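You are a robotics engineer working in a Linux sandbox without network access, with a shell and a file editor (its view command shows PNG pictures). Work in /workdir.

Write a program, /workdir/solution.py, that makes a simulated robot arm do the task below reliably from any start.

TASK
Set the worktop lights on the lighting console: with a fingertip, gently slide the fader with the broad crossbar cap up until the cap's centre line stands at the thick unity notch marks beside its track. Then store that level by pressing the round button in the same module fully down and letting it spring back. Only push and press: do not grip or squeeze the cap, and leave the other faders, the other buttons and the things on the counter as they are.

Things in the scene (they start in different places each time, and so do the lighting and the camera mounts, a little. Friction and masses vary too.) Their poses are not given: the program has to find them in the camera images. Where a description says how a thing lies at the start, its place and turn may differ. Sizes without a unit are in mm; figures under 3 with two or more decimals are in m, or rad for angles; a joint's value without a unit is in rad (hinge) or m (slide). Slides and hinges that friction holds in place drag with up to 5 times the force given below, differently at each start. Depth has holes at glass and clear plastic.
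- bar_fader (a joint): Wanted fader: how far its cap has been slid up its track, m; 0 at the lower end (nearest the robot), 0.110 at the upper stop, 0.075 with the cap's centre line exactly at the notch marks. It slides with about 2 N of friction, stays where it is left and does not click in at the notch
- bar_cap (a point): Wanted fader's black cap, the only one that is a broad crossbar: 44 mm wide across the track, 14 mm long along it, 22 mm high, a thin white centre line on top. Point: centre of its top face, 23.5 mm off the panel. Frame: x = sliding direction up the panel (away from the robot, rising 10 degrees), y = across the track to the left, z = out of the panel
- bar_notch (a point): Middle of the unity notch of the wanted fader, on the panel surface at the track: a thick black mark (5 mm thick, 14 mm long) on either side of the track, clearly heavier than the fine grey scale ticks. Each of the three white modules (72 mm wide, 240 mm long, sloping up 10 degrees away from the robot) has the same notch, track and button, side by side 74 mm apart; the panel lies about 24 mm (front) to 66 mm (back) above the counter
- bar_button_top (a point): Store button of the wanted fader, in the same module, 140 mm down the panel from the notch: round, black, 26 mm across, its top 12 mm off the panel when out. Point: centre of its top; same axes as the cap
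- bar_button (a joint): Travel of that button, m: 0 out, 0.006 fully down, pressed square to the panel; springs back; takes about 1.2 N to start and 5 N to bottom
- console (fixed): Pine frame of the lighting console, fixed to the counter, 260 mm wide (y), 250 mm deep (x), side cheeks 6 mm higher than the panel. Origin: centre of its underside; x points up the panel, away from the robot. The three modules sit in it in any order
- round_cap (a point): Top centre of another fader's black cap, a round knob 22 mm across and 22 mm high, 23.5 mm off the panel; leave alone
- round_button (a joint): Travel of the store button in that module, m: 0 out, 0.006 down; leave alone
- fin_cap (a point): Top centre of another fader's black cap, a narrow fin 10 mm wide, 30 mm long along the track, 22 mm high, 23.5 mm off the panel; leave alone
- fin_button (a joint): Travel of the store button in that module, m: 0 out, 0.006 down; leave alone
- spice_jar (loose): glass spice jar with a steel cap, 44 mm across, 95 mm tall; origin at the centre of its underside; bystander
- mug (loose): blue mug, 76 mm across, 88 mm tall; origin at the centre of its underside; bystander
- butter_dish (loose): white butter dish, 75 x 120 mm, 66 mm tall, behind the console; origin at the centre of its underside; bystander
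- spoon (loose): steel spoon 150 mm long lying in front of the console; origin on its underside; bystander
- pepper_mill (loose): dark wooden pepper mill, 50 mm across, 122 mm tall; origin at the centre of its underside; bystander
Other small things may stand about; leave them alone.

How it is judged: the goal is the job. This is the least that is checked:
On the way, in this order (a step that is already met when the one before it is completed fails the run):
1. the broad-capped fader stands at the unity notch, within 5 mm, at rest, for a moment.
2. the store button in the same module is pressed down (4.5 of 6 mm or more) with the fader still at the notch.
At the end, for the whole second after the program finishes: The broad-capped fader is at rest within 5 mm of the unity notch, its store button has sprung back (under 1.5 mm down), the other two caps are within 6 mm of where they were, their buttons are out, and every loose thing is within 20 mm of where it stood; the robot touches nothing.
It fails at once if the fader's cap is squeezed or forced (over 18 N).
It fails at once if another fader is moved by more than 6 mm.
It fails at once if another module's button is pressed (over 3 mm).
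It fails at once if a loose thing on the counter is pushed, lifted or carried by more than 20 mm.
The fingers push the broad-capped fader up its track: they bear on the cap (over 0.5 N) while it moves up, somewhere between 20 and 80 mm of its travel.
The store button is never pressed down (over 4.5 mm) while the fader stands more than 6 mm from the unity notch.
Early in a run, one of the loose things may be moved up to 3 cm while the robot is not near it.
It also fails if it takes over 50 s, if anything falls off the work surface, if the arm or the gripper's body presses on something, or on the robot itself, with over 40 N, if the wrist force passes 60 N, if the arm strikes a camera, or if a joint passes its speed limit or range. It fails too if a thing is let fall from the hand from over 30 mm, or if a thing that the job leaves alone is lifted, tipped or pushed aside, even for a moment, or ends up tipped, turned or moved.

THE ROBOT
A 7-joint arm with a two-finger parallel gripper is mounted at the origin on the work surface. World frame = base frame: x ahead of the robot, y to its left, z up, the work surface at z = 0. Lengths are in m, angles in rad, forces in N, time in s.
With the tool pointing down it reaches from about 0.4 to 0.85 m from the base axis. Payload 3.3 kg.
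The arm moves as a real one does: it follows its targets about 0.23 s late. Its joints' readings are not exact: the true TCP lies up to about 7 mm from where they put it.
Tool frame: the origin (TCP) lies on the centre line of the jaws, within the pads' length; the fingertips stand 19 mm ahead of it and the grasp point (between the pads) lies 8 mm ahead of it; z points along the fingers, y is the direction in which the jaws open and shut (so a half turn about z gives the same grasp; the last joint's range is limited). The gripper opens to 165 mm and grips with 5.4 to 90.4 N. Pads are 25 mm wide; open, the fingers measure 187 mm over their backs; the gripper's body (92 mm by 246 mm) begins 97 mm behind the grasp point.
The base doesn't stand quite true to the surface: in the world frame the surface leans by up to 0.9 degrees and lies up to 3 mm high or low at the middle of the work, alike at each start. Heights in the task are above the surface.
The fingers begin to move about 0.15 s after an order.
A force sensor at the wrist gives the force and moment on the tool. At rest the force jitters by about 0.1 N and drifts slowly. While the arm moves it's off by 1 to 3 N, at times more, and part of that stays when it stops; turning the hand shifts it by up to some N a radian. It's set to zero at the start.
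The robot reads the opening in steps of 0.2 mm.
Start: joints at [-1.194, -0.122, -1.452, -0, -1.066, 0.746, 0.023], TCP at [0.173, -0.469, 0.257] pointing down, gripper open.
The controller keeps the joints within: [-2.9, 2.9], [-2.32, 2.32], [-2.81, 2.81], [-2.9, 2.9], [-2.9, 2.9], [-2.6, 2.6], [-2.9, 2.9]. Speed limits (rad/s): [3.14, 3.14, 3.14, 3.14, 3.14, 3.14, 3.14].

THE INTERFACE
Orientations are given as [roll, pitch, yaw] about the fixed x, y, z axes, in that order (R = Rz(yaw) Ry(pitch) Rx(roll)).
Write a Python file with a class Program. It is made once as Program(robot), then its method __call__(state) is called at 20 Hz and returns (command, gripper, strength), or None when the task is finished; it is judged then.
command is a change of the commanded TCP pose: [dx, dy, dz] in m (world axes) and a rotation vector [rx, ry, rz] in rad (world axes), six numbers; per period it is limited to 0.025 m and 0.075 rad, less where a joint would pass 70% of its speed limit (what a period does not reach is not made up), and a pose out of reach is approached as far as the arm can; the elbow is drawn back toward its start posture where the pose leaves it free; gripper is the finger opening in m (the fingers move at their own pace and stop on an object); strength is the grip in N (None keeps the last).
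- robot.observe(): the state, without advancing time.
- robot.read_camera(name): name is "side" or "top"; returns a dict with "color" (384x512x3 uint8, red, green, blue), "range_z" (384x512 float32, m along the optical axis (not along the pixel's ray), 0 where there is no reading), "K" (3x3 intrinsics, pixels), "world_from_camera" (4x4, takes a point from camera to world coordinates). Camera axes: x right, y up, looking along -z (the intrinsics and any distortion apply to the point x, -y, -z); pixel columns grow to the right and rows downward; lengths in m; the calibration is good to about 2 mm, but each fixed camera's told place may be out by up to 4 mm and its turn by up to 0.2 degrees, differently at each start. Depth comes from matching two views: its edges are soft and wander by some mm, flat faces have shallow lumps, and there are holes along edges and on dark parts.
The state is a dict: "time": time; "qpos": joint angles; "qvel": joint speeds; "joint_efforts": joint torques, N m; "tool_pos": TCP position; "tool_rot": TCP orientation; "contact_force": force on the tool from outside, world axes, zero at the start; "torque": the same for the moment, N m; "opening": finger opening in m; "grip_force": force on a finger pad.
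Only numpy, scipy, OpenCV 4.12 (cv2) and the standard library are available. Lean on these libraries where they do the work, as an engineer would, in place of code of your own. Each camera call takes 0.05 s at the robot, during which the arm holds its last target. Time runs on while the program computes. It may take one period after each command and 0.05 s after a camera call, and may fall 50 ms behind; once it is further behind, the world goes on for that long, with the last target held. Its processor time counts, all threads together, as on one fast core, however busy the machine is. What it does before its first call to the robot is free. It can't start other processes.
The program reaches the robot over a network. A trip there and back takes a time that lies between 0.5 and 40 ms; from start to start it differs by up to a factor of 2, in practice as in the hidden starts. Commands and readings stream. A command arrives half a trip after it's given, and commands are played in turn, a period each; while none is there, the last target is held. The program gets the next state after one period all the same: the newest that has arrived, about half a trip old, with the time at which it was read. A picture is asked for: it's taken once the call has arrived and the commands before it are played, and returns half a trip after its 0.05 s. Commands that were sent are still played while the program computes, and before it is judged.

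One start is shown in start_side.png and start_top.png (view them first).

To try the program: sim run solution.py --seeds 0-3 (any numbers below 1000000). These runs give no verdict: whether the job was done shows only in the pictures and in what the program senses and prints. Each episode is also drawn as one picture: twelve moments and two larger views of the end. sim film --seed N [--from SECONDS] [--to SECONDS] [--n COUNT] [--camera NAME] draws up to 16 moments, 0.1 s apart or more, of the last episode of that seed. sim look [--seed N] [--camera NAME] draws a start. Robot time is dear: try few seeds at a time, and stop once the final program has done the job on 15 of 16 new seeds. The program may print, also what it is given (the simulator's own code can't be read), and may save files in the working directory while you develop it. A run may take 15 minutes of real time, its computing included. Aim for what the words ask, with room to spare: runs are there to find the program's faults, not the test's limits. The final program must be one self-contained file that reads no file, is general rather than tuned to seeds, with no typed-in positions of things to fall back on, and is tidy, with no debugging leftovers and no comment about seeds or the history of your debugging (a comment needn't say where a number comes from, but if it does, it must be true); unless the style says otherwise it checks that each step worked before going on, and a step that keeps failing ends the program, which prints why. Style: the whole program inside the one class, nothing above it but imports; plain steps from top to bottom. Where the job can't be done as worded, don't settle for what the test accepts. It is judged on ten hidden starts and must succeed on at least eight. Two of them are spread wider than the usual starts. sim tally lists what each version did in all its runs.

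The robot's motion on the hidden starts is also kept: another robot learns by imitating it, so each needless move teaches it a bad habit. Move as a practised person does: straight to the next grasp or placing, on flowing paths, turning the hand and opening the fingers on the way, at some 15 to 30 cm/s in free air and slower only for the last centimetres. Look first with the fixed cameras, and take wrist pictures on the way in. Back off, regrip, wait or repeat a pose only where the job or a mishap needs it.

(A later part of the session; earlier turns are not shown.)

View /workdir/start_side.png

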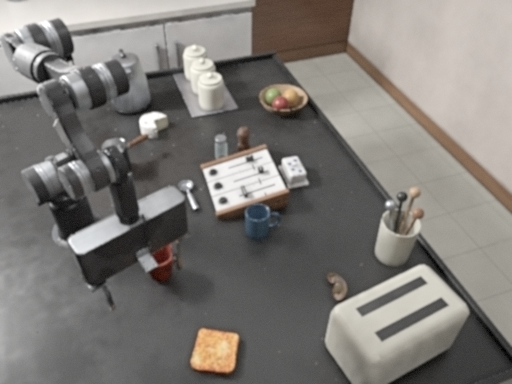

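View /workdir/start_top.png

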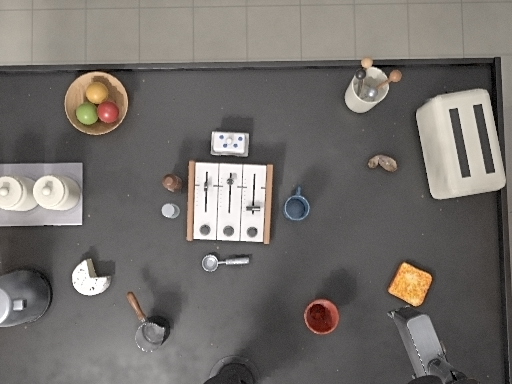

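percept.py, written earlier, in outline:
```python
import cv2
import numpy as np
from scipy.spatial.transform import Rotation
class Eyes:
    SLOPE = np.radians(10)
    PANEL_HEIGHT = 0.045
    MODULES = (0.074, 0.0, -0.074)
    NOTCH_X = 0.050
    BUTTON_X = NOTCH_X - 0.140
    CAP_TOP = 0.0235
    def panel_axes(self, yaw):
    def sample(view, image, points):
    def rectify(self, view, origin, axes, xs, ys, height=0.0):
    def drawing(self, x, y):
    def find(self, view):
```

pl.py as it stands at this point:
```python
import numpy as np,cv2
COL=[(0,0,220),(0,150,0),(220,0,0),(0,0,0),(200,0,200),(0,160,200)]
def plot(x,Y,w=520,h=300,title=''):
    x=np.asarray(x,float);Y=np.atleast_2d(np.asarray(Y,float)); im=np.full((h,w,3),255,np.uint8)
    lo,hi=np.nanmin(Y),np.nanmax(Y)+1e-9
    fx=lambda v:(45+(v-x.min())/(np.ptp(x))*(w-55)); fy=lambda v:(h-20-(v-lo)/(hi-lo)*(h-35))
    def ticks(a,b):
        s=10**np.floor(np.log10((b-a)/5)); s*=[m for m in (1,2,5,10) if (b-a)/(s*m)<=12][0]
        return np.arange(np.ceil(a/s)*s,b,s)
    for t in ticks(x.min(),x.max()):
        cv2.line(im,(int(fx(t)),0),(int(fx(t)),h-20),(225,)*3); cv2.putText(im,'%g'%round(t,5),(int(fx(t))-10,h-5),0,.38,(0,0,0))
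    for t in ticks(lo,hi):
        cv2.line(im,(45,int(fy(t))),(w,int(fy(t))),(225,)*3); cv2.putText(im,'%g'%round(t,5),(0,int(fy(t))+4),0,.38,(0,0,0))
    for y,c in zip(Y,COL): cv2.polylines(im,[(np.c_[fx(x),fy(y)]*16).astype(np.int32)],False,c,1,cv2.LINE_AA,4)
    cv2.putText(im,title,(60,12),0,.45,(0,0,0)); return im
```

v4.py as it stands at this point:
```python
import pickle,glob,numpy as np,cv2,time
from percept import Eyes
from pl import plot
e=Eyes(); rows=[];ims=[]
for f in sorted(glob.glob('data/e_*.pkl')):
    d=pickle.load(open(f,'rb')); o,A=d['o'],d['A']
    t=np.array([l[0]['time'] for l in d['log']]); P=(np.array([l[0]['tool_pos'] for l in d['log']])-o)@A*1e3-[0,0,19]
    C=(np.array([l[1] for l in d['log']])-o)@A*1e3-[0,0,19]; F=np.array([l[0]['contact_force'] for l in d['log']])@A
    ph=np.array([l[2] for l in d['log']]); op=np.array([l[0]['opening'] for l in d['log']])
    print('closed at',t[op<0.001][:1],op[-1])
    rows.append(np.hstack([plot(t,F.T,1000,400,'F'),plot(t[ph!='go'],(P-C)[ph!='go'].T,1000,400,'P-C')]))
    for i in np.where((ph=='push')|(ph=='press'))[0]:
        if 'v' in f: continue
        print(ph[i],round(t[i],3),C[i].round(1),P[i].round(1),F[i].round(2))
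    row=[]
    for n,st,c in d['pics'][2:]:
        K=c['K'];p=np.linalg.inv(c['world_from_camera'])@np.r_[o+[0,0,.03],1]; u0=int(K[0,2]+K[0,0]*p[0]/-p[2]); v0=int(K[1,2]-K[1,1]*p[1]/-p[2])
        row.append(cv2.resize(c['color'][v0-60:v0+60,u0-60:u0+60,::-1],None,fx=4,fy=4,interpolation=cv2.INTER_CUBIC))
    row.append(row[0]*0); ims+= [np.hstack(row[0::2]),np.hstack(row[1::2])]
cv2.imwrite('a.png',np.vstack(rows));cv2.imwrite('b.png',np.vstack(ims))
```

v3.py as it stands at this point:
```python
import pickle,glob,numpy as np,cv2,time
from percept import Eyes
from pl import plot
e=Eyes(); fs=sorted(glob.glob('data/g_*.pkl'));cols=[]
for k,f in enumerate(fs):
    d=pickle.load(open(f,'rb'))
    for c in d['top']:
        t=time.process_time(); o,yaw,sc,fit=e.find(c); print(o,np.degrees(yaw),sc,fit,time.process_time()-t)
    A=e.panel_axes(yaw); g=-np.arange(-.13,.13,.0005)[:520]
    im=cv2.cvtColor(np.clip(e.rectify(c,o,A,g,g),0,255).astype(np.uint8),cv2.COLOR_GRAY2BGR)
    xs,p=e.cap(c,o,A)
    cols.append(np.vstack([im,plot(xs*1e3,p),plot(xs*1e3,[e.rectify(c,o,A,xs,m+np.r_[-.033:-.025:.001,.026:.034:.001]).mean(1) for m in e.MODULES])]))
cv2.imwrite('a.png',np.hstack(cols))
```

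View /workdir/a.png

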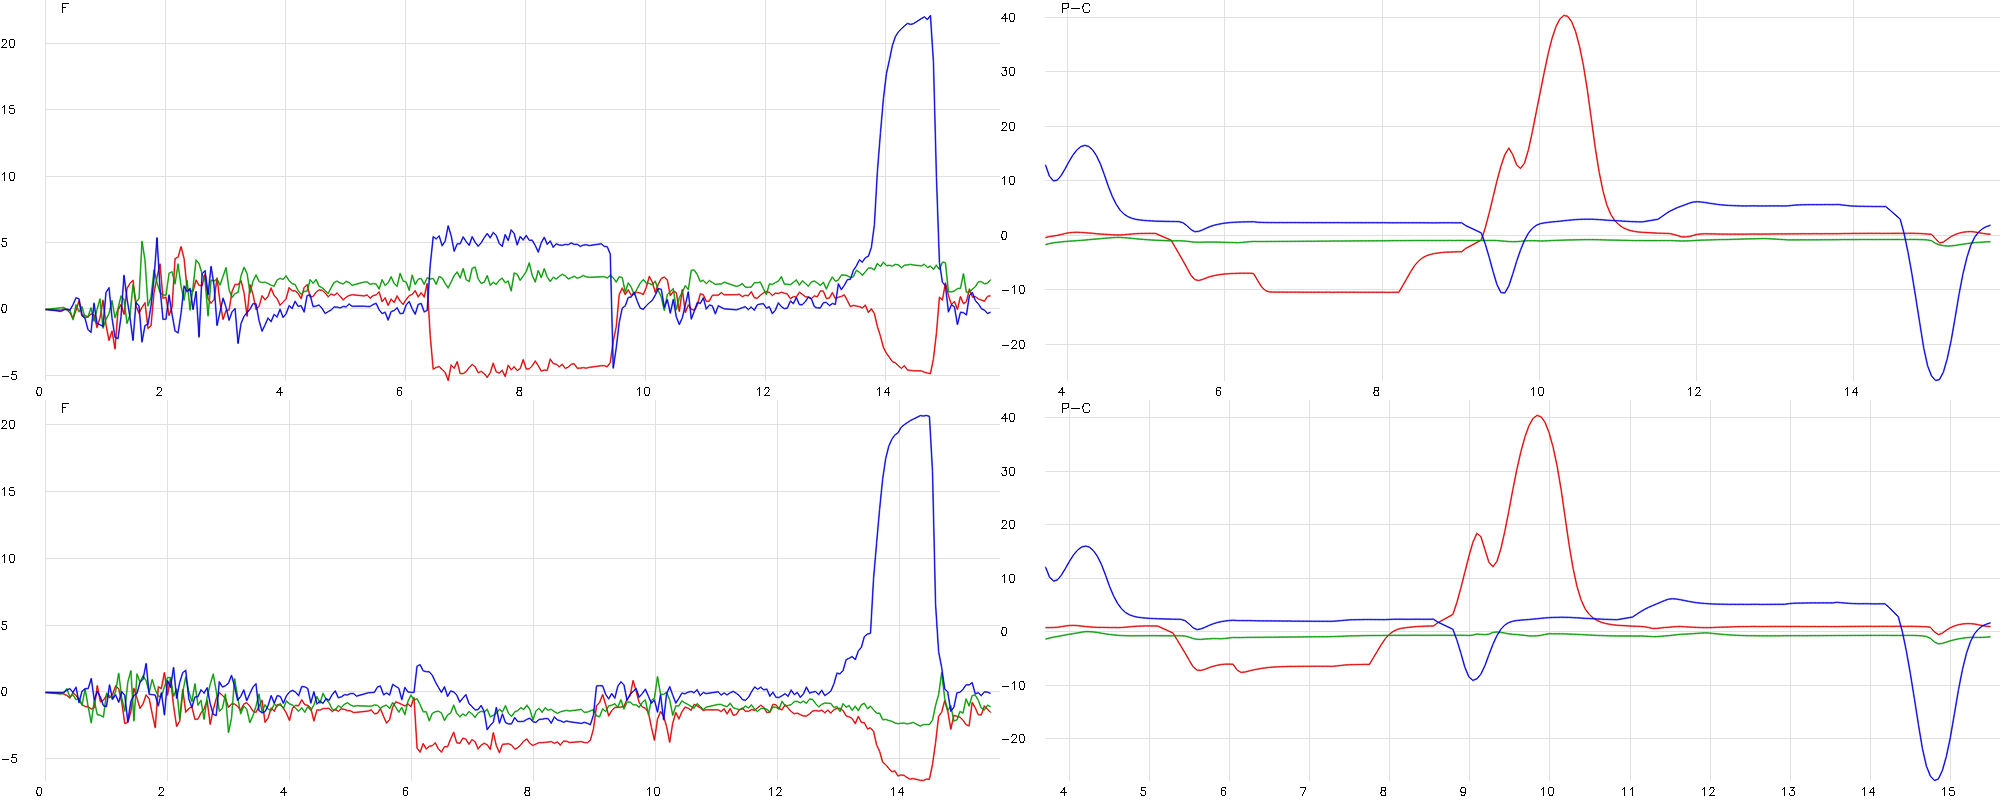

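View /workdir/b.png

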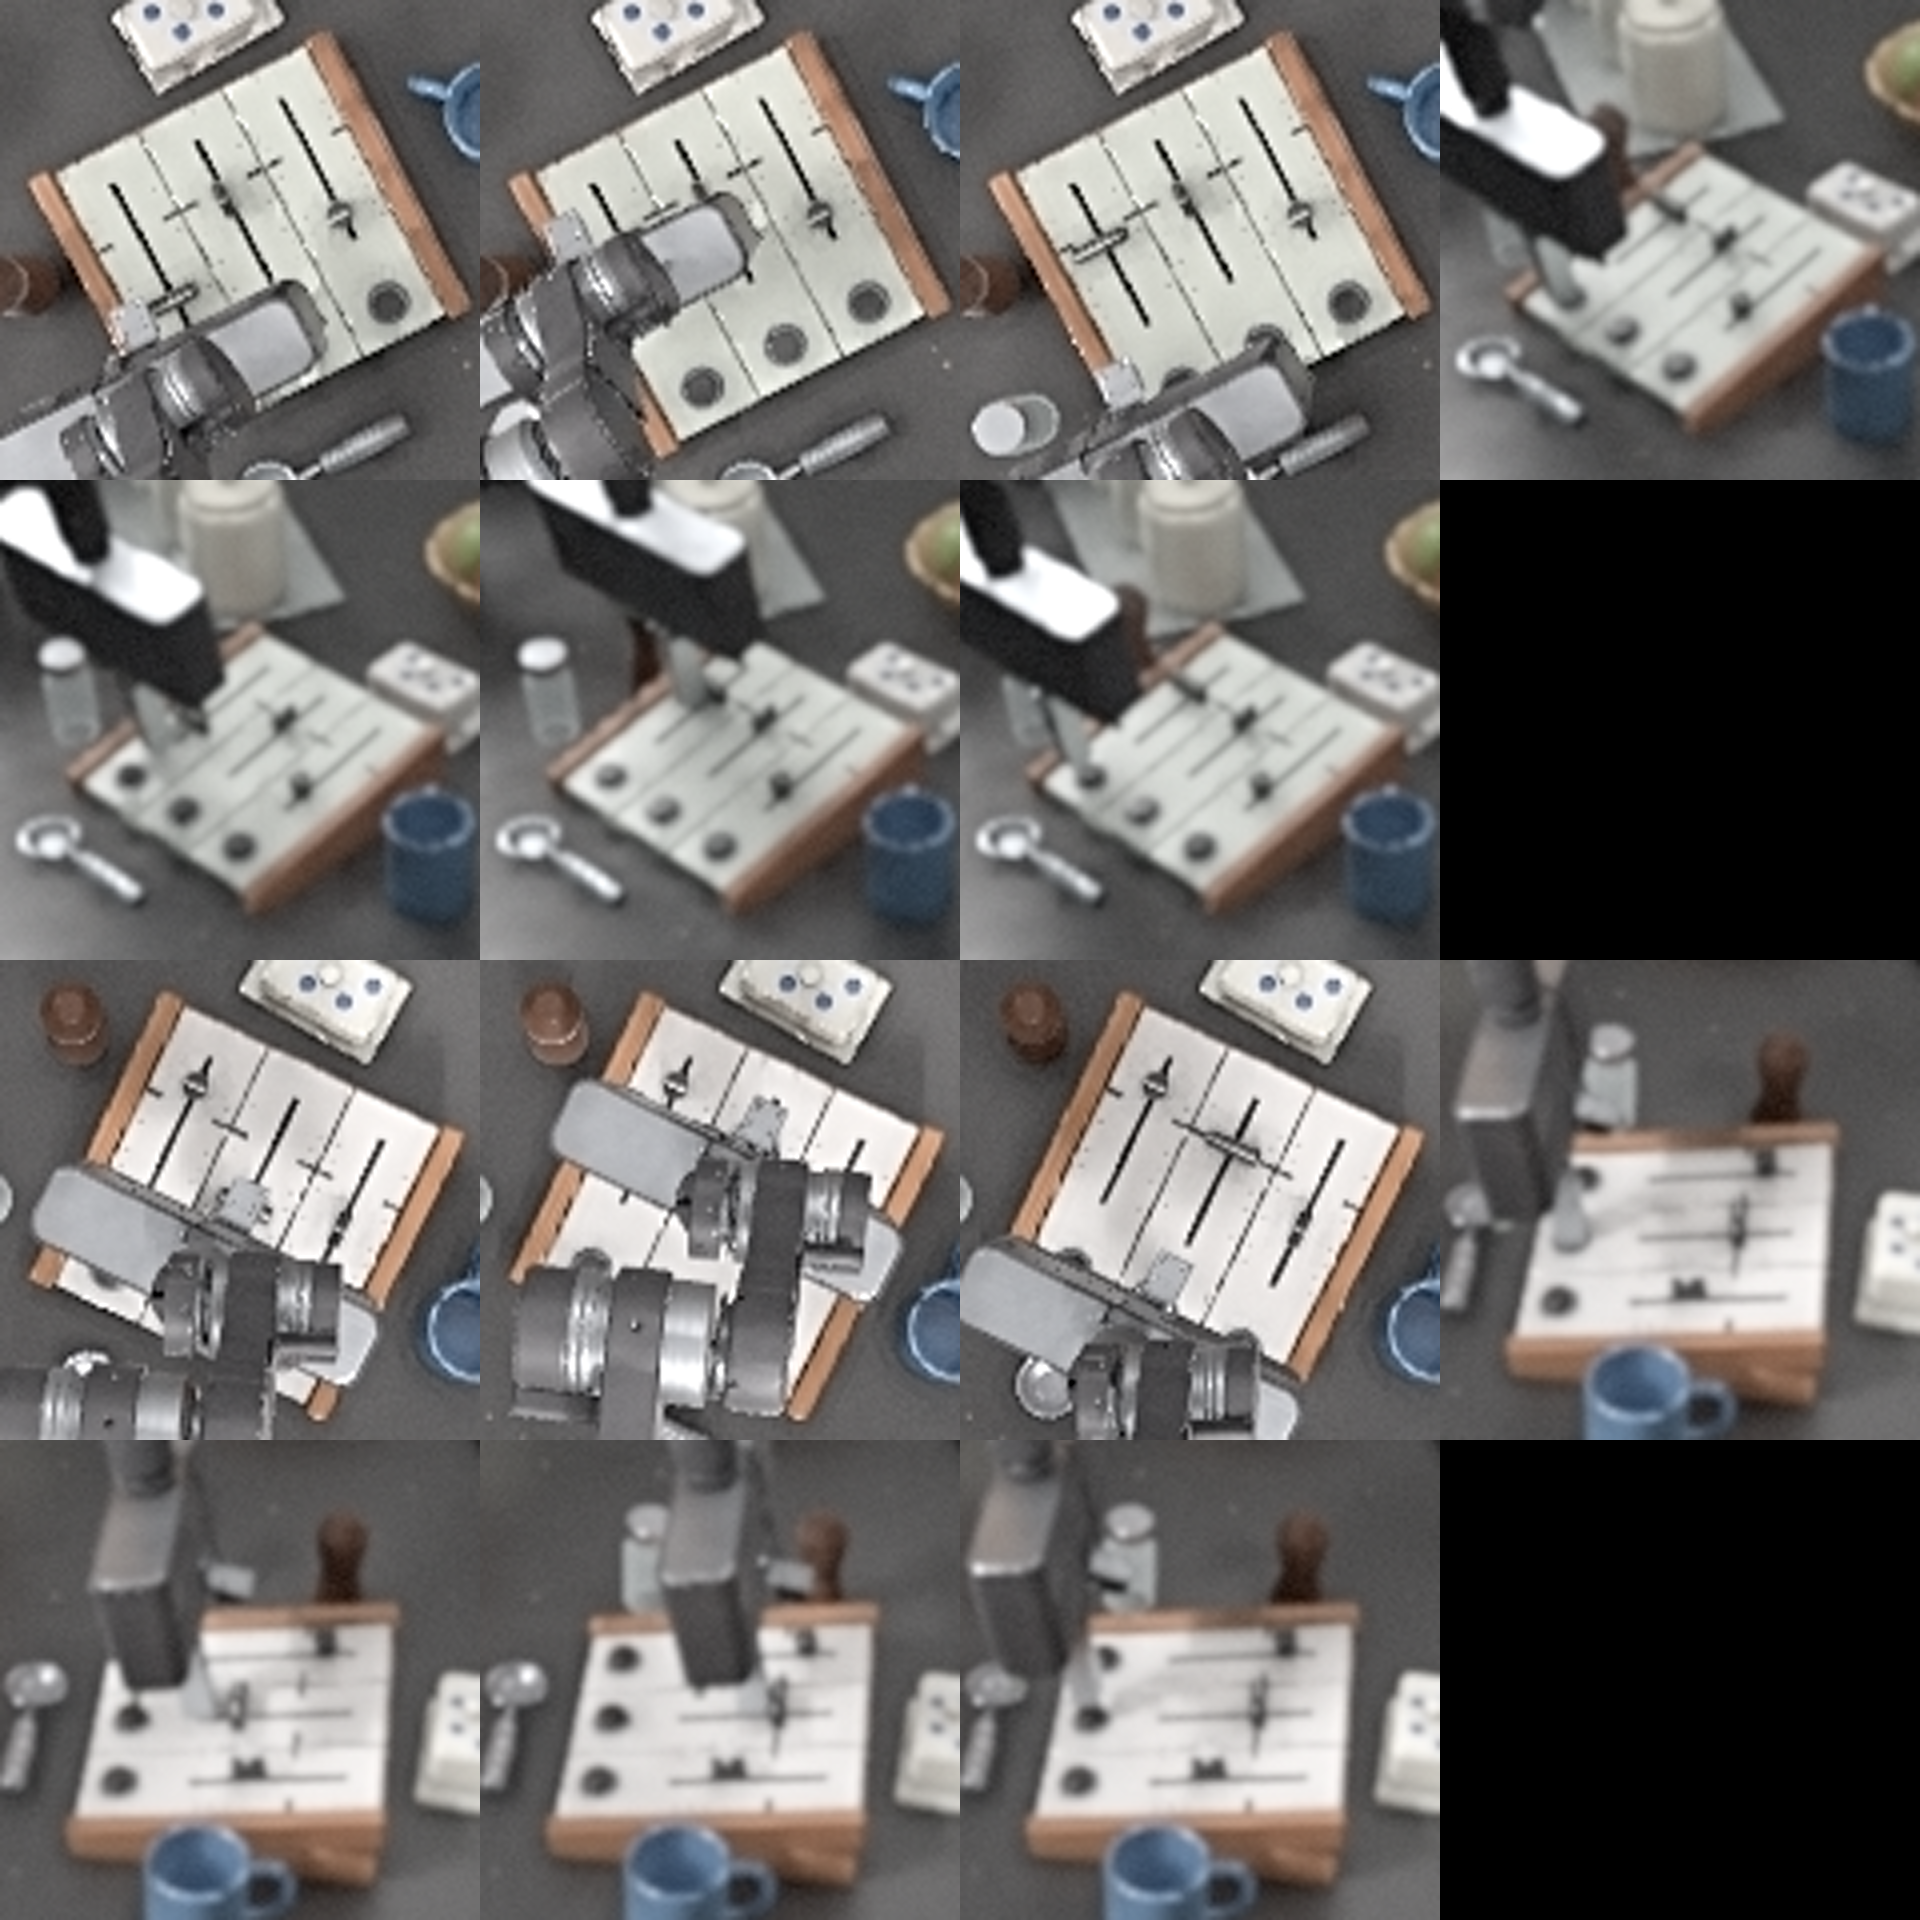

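```bash
cd /workdir; cat > v5.py <<'E'
import pickle,glob,numpy as np,cv2,time
from percept import Eyes
from pl import plot
e=Eyes()
def cap(view,o,A,m):
    step=0.00025; xs=np.arange(-0.05,0.11,step); half=np.arange(0.007,0.0195,0.001)
    prof=e.rectify(view,o,A,xs,m+np.r_[-half,half],e.CAP_TOP).mean(1)
    eye=(view['world_from_camera'][:3,3]-o)@A; fl=0.022*(eye[0]-0.025)/eye[2]
    u=np.arange(-56,57)*step
    pat=np.where((u>-0.007+min(fl,0))&(u<0.007+max(fl,0))&(abs(u)>0.0012),0,1).astype(np.float32)
    pat=cv2.GaussianBlur(pat[:,None],(1,0),0,sigmaY=5) if 0 else cv2.GaussianBlur(pat[:,None],None,5)
    r=cv2.matchTemplate(prof[:,None],pat,cv2.TM_CCOEFF)[:,0]/(pat.var()*len(pat))/np.median(prof)
    i=r.argmax(); j=i+56-12+prof[i+56-12:i+56+13].argmax()
    return round(xs[i+56]*1e3,2), round(float(r[i]),2), 'line',round(xs[j]*1e3,2),'flank',round(fl*1e3,1)
for f in sorted(glob.glob('data/e_*.pkl')):
    d=pickle.load(open(f,'rb')); o,A=d['o'],d['A']
    for k in (0,6): print(f,[cap(d['pics'][k][2],o,A,m) for m in e.MODULES if k==0 or m==d['m']])
for f in sorted(glob.glob('data/g_*.pkl')):
    v=pickle.load(open(f,'rb'))['top'][0]; o,y,_,_=e.find(v); A=e.panel_axes(y)
    print([tuple(map(str,cap(v,o,A,m))) for m in e.MODULES])
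E
python3 v5.py | sed 's/np.float64//g'
```

```text
data/e_483395.pkl [((-10.0), 0.46, 'line', (-10.0), 'flank', (1.3)), ((44.25), 0.06, 'line', (43.0), 'flank', (1.3)), ((-10.5), 0.16, 'line', (-10.5), 'flank', (1.3))]
data/e_483395.pkl [((40.25), 0.44, 'line', (40.25), 'flank', (1.3))]
data/e_499082.pkl [((69.0), 0.16, 'line', (69.0), 'flank', (1.8)), ((1.75), 0.47, 'line', (1.5), 'flank', (1.8)), ((33.0), 0.03, 'line', (32.5), 'flank', (1.8))]
data/e_499082.pkl [((51.0), 0.46, 'line', (51.25), 'flank', (1.8))]
[('-9.75', '0.48', 'line', '-9.75', 'flank', '1.3'), ('44.5', '0.06', 'line', '43.0', 'flank', '1.3'), ('-10.25', '0.16', 'line', '-10.25', 'flank', '1.3')]
[('18.25', '0.03', 'line', '19.75', 'flank', '1.4'), ('-5.75', '0.4', 'line', '-5.5', 'flank', '1.4'), ('62.0', '0.15', 'line', '62.0', 'flank', '1.4')]
[('69.25', '0.16', 'line', '69.25', 'flank', '1.8'), ('1.75', '0.47', 'line', '1.75', 'flank', '1.8'), ('33.25', '0.03', 'line', '32.75', 'flank', '1.8')]
[('-2.25', '0.03', 'line', '-3.0', 'flank', '2.2'), ('49.75', '0.14', 'line', '50.0', 'flank', '2.2'), ('-2.0', '0.48', 'line', '-2.5', 'flank', '2.2')]
```

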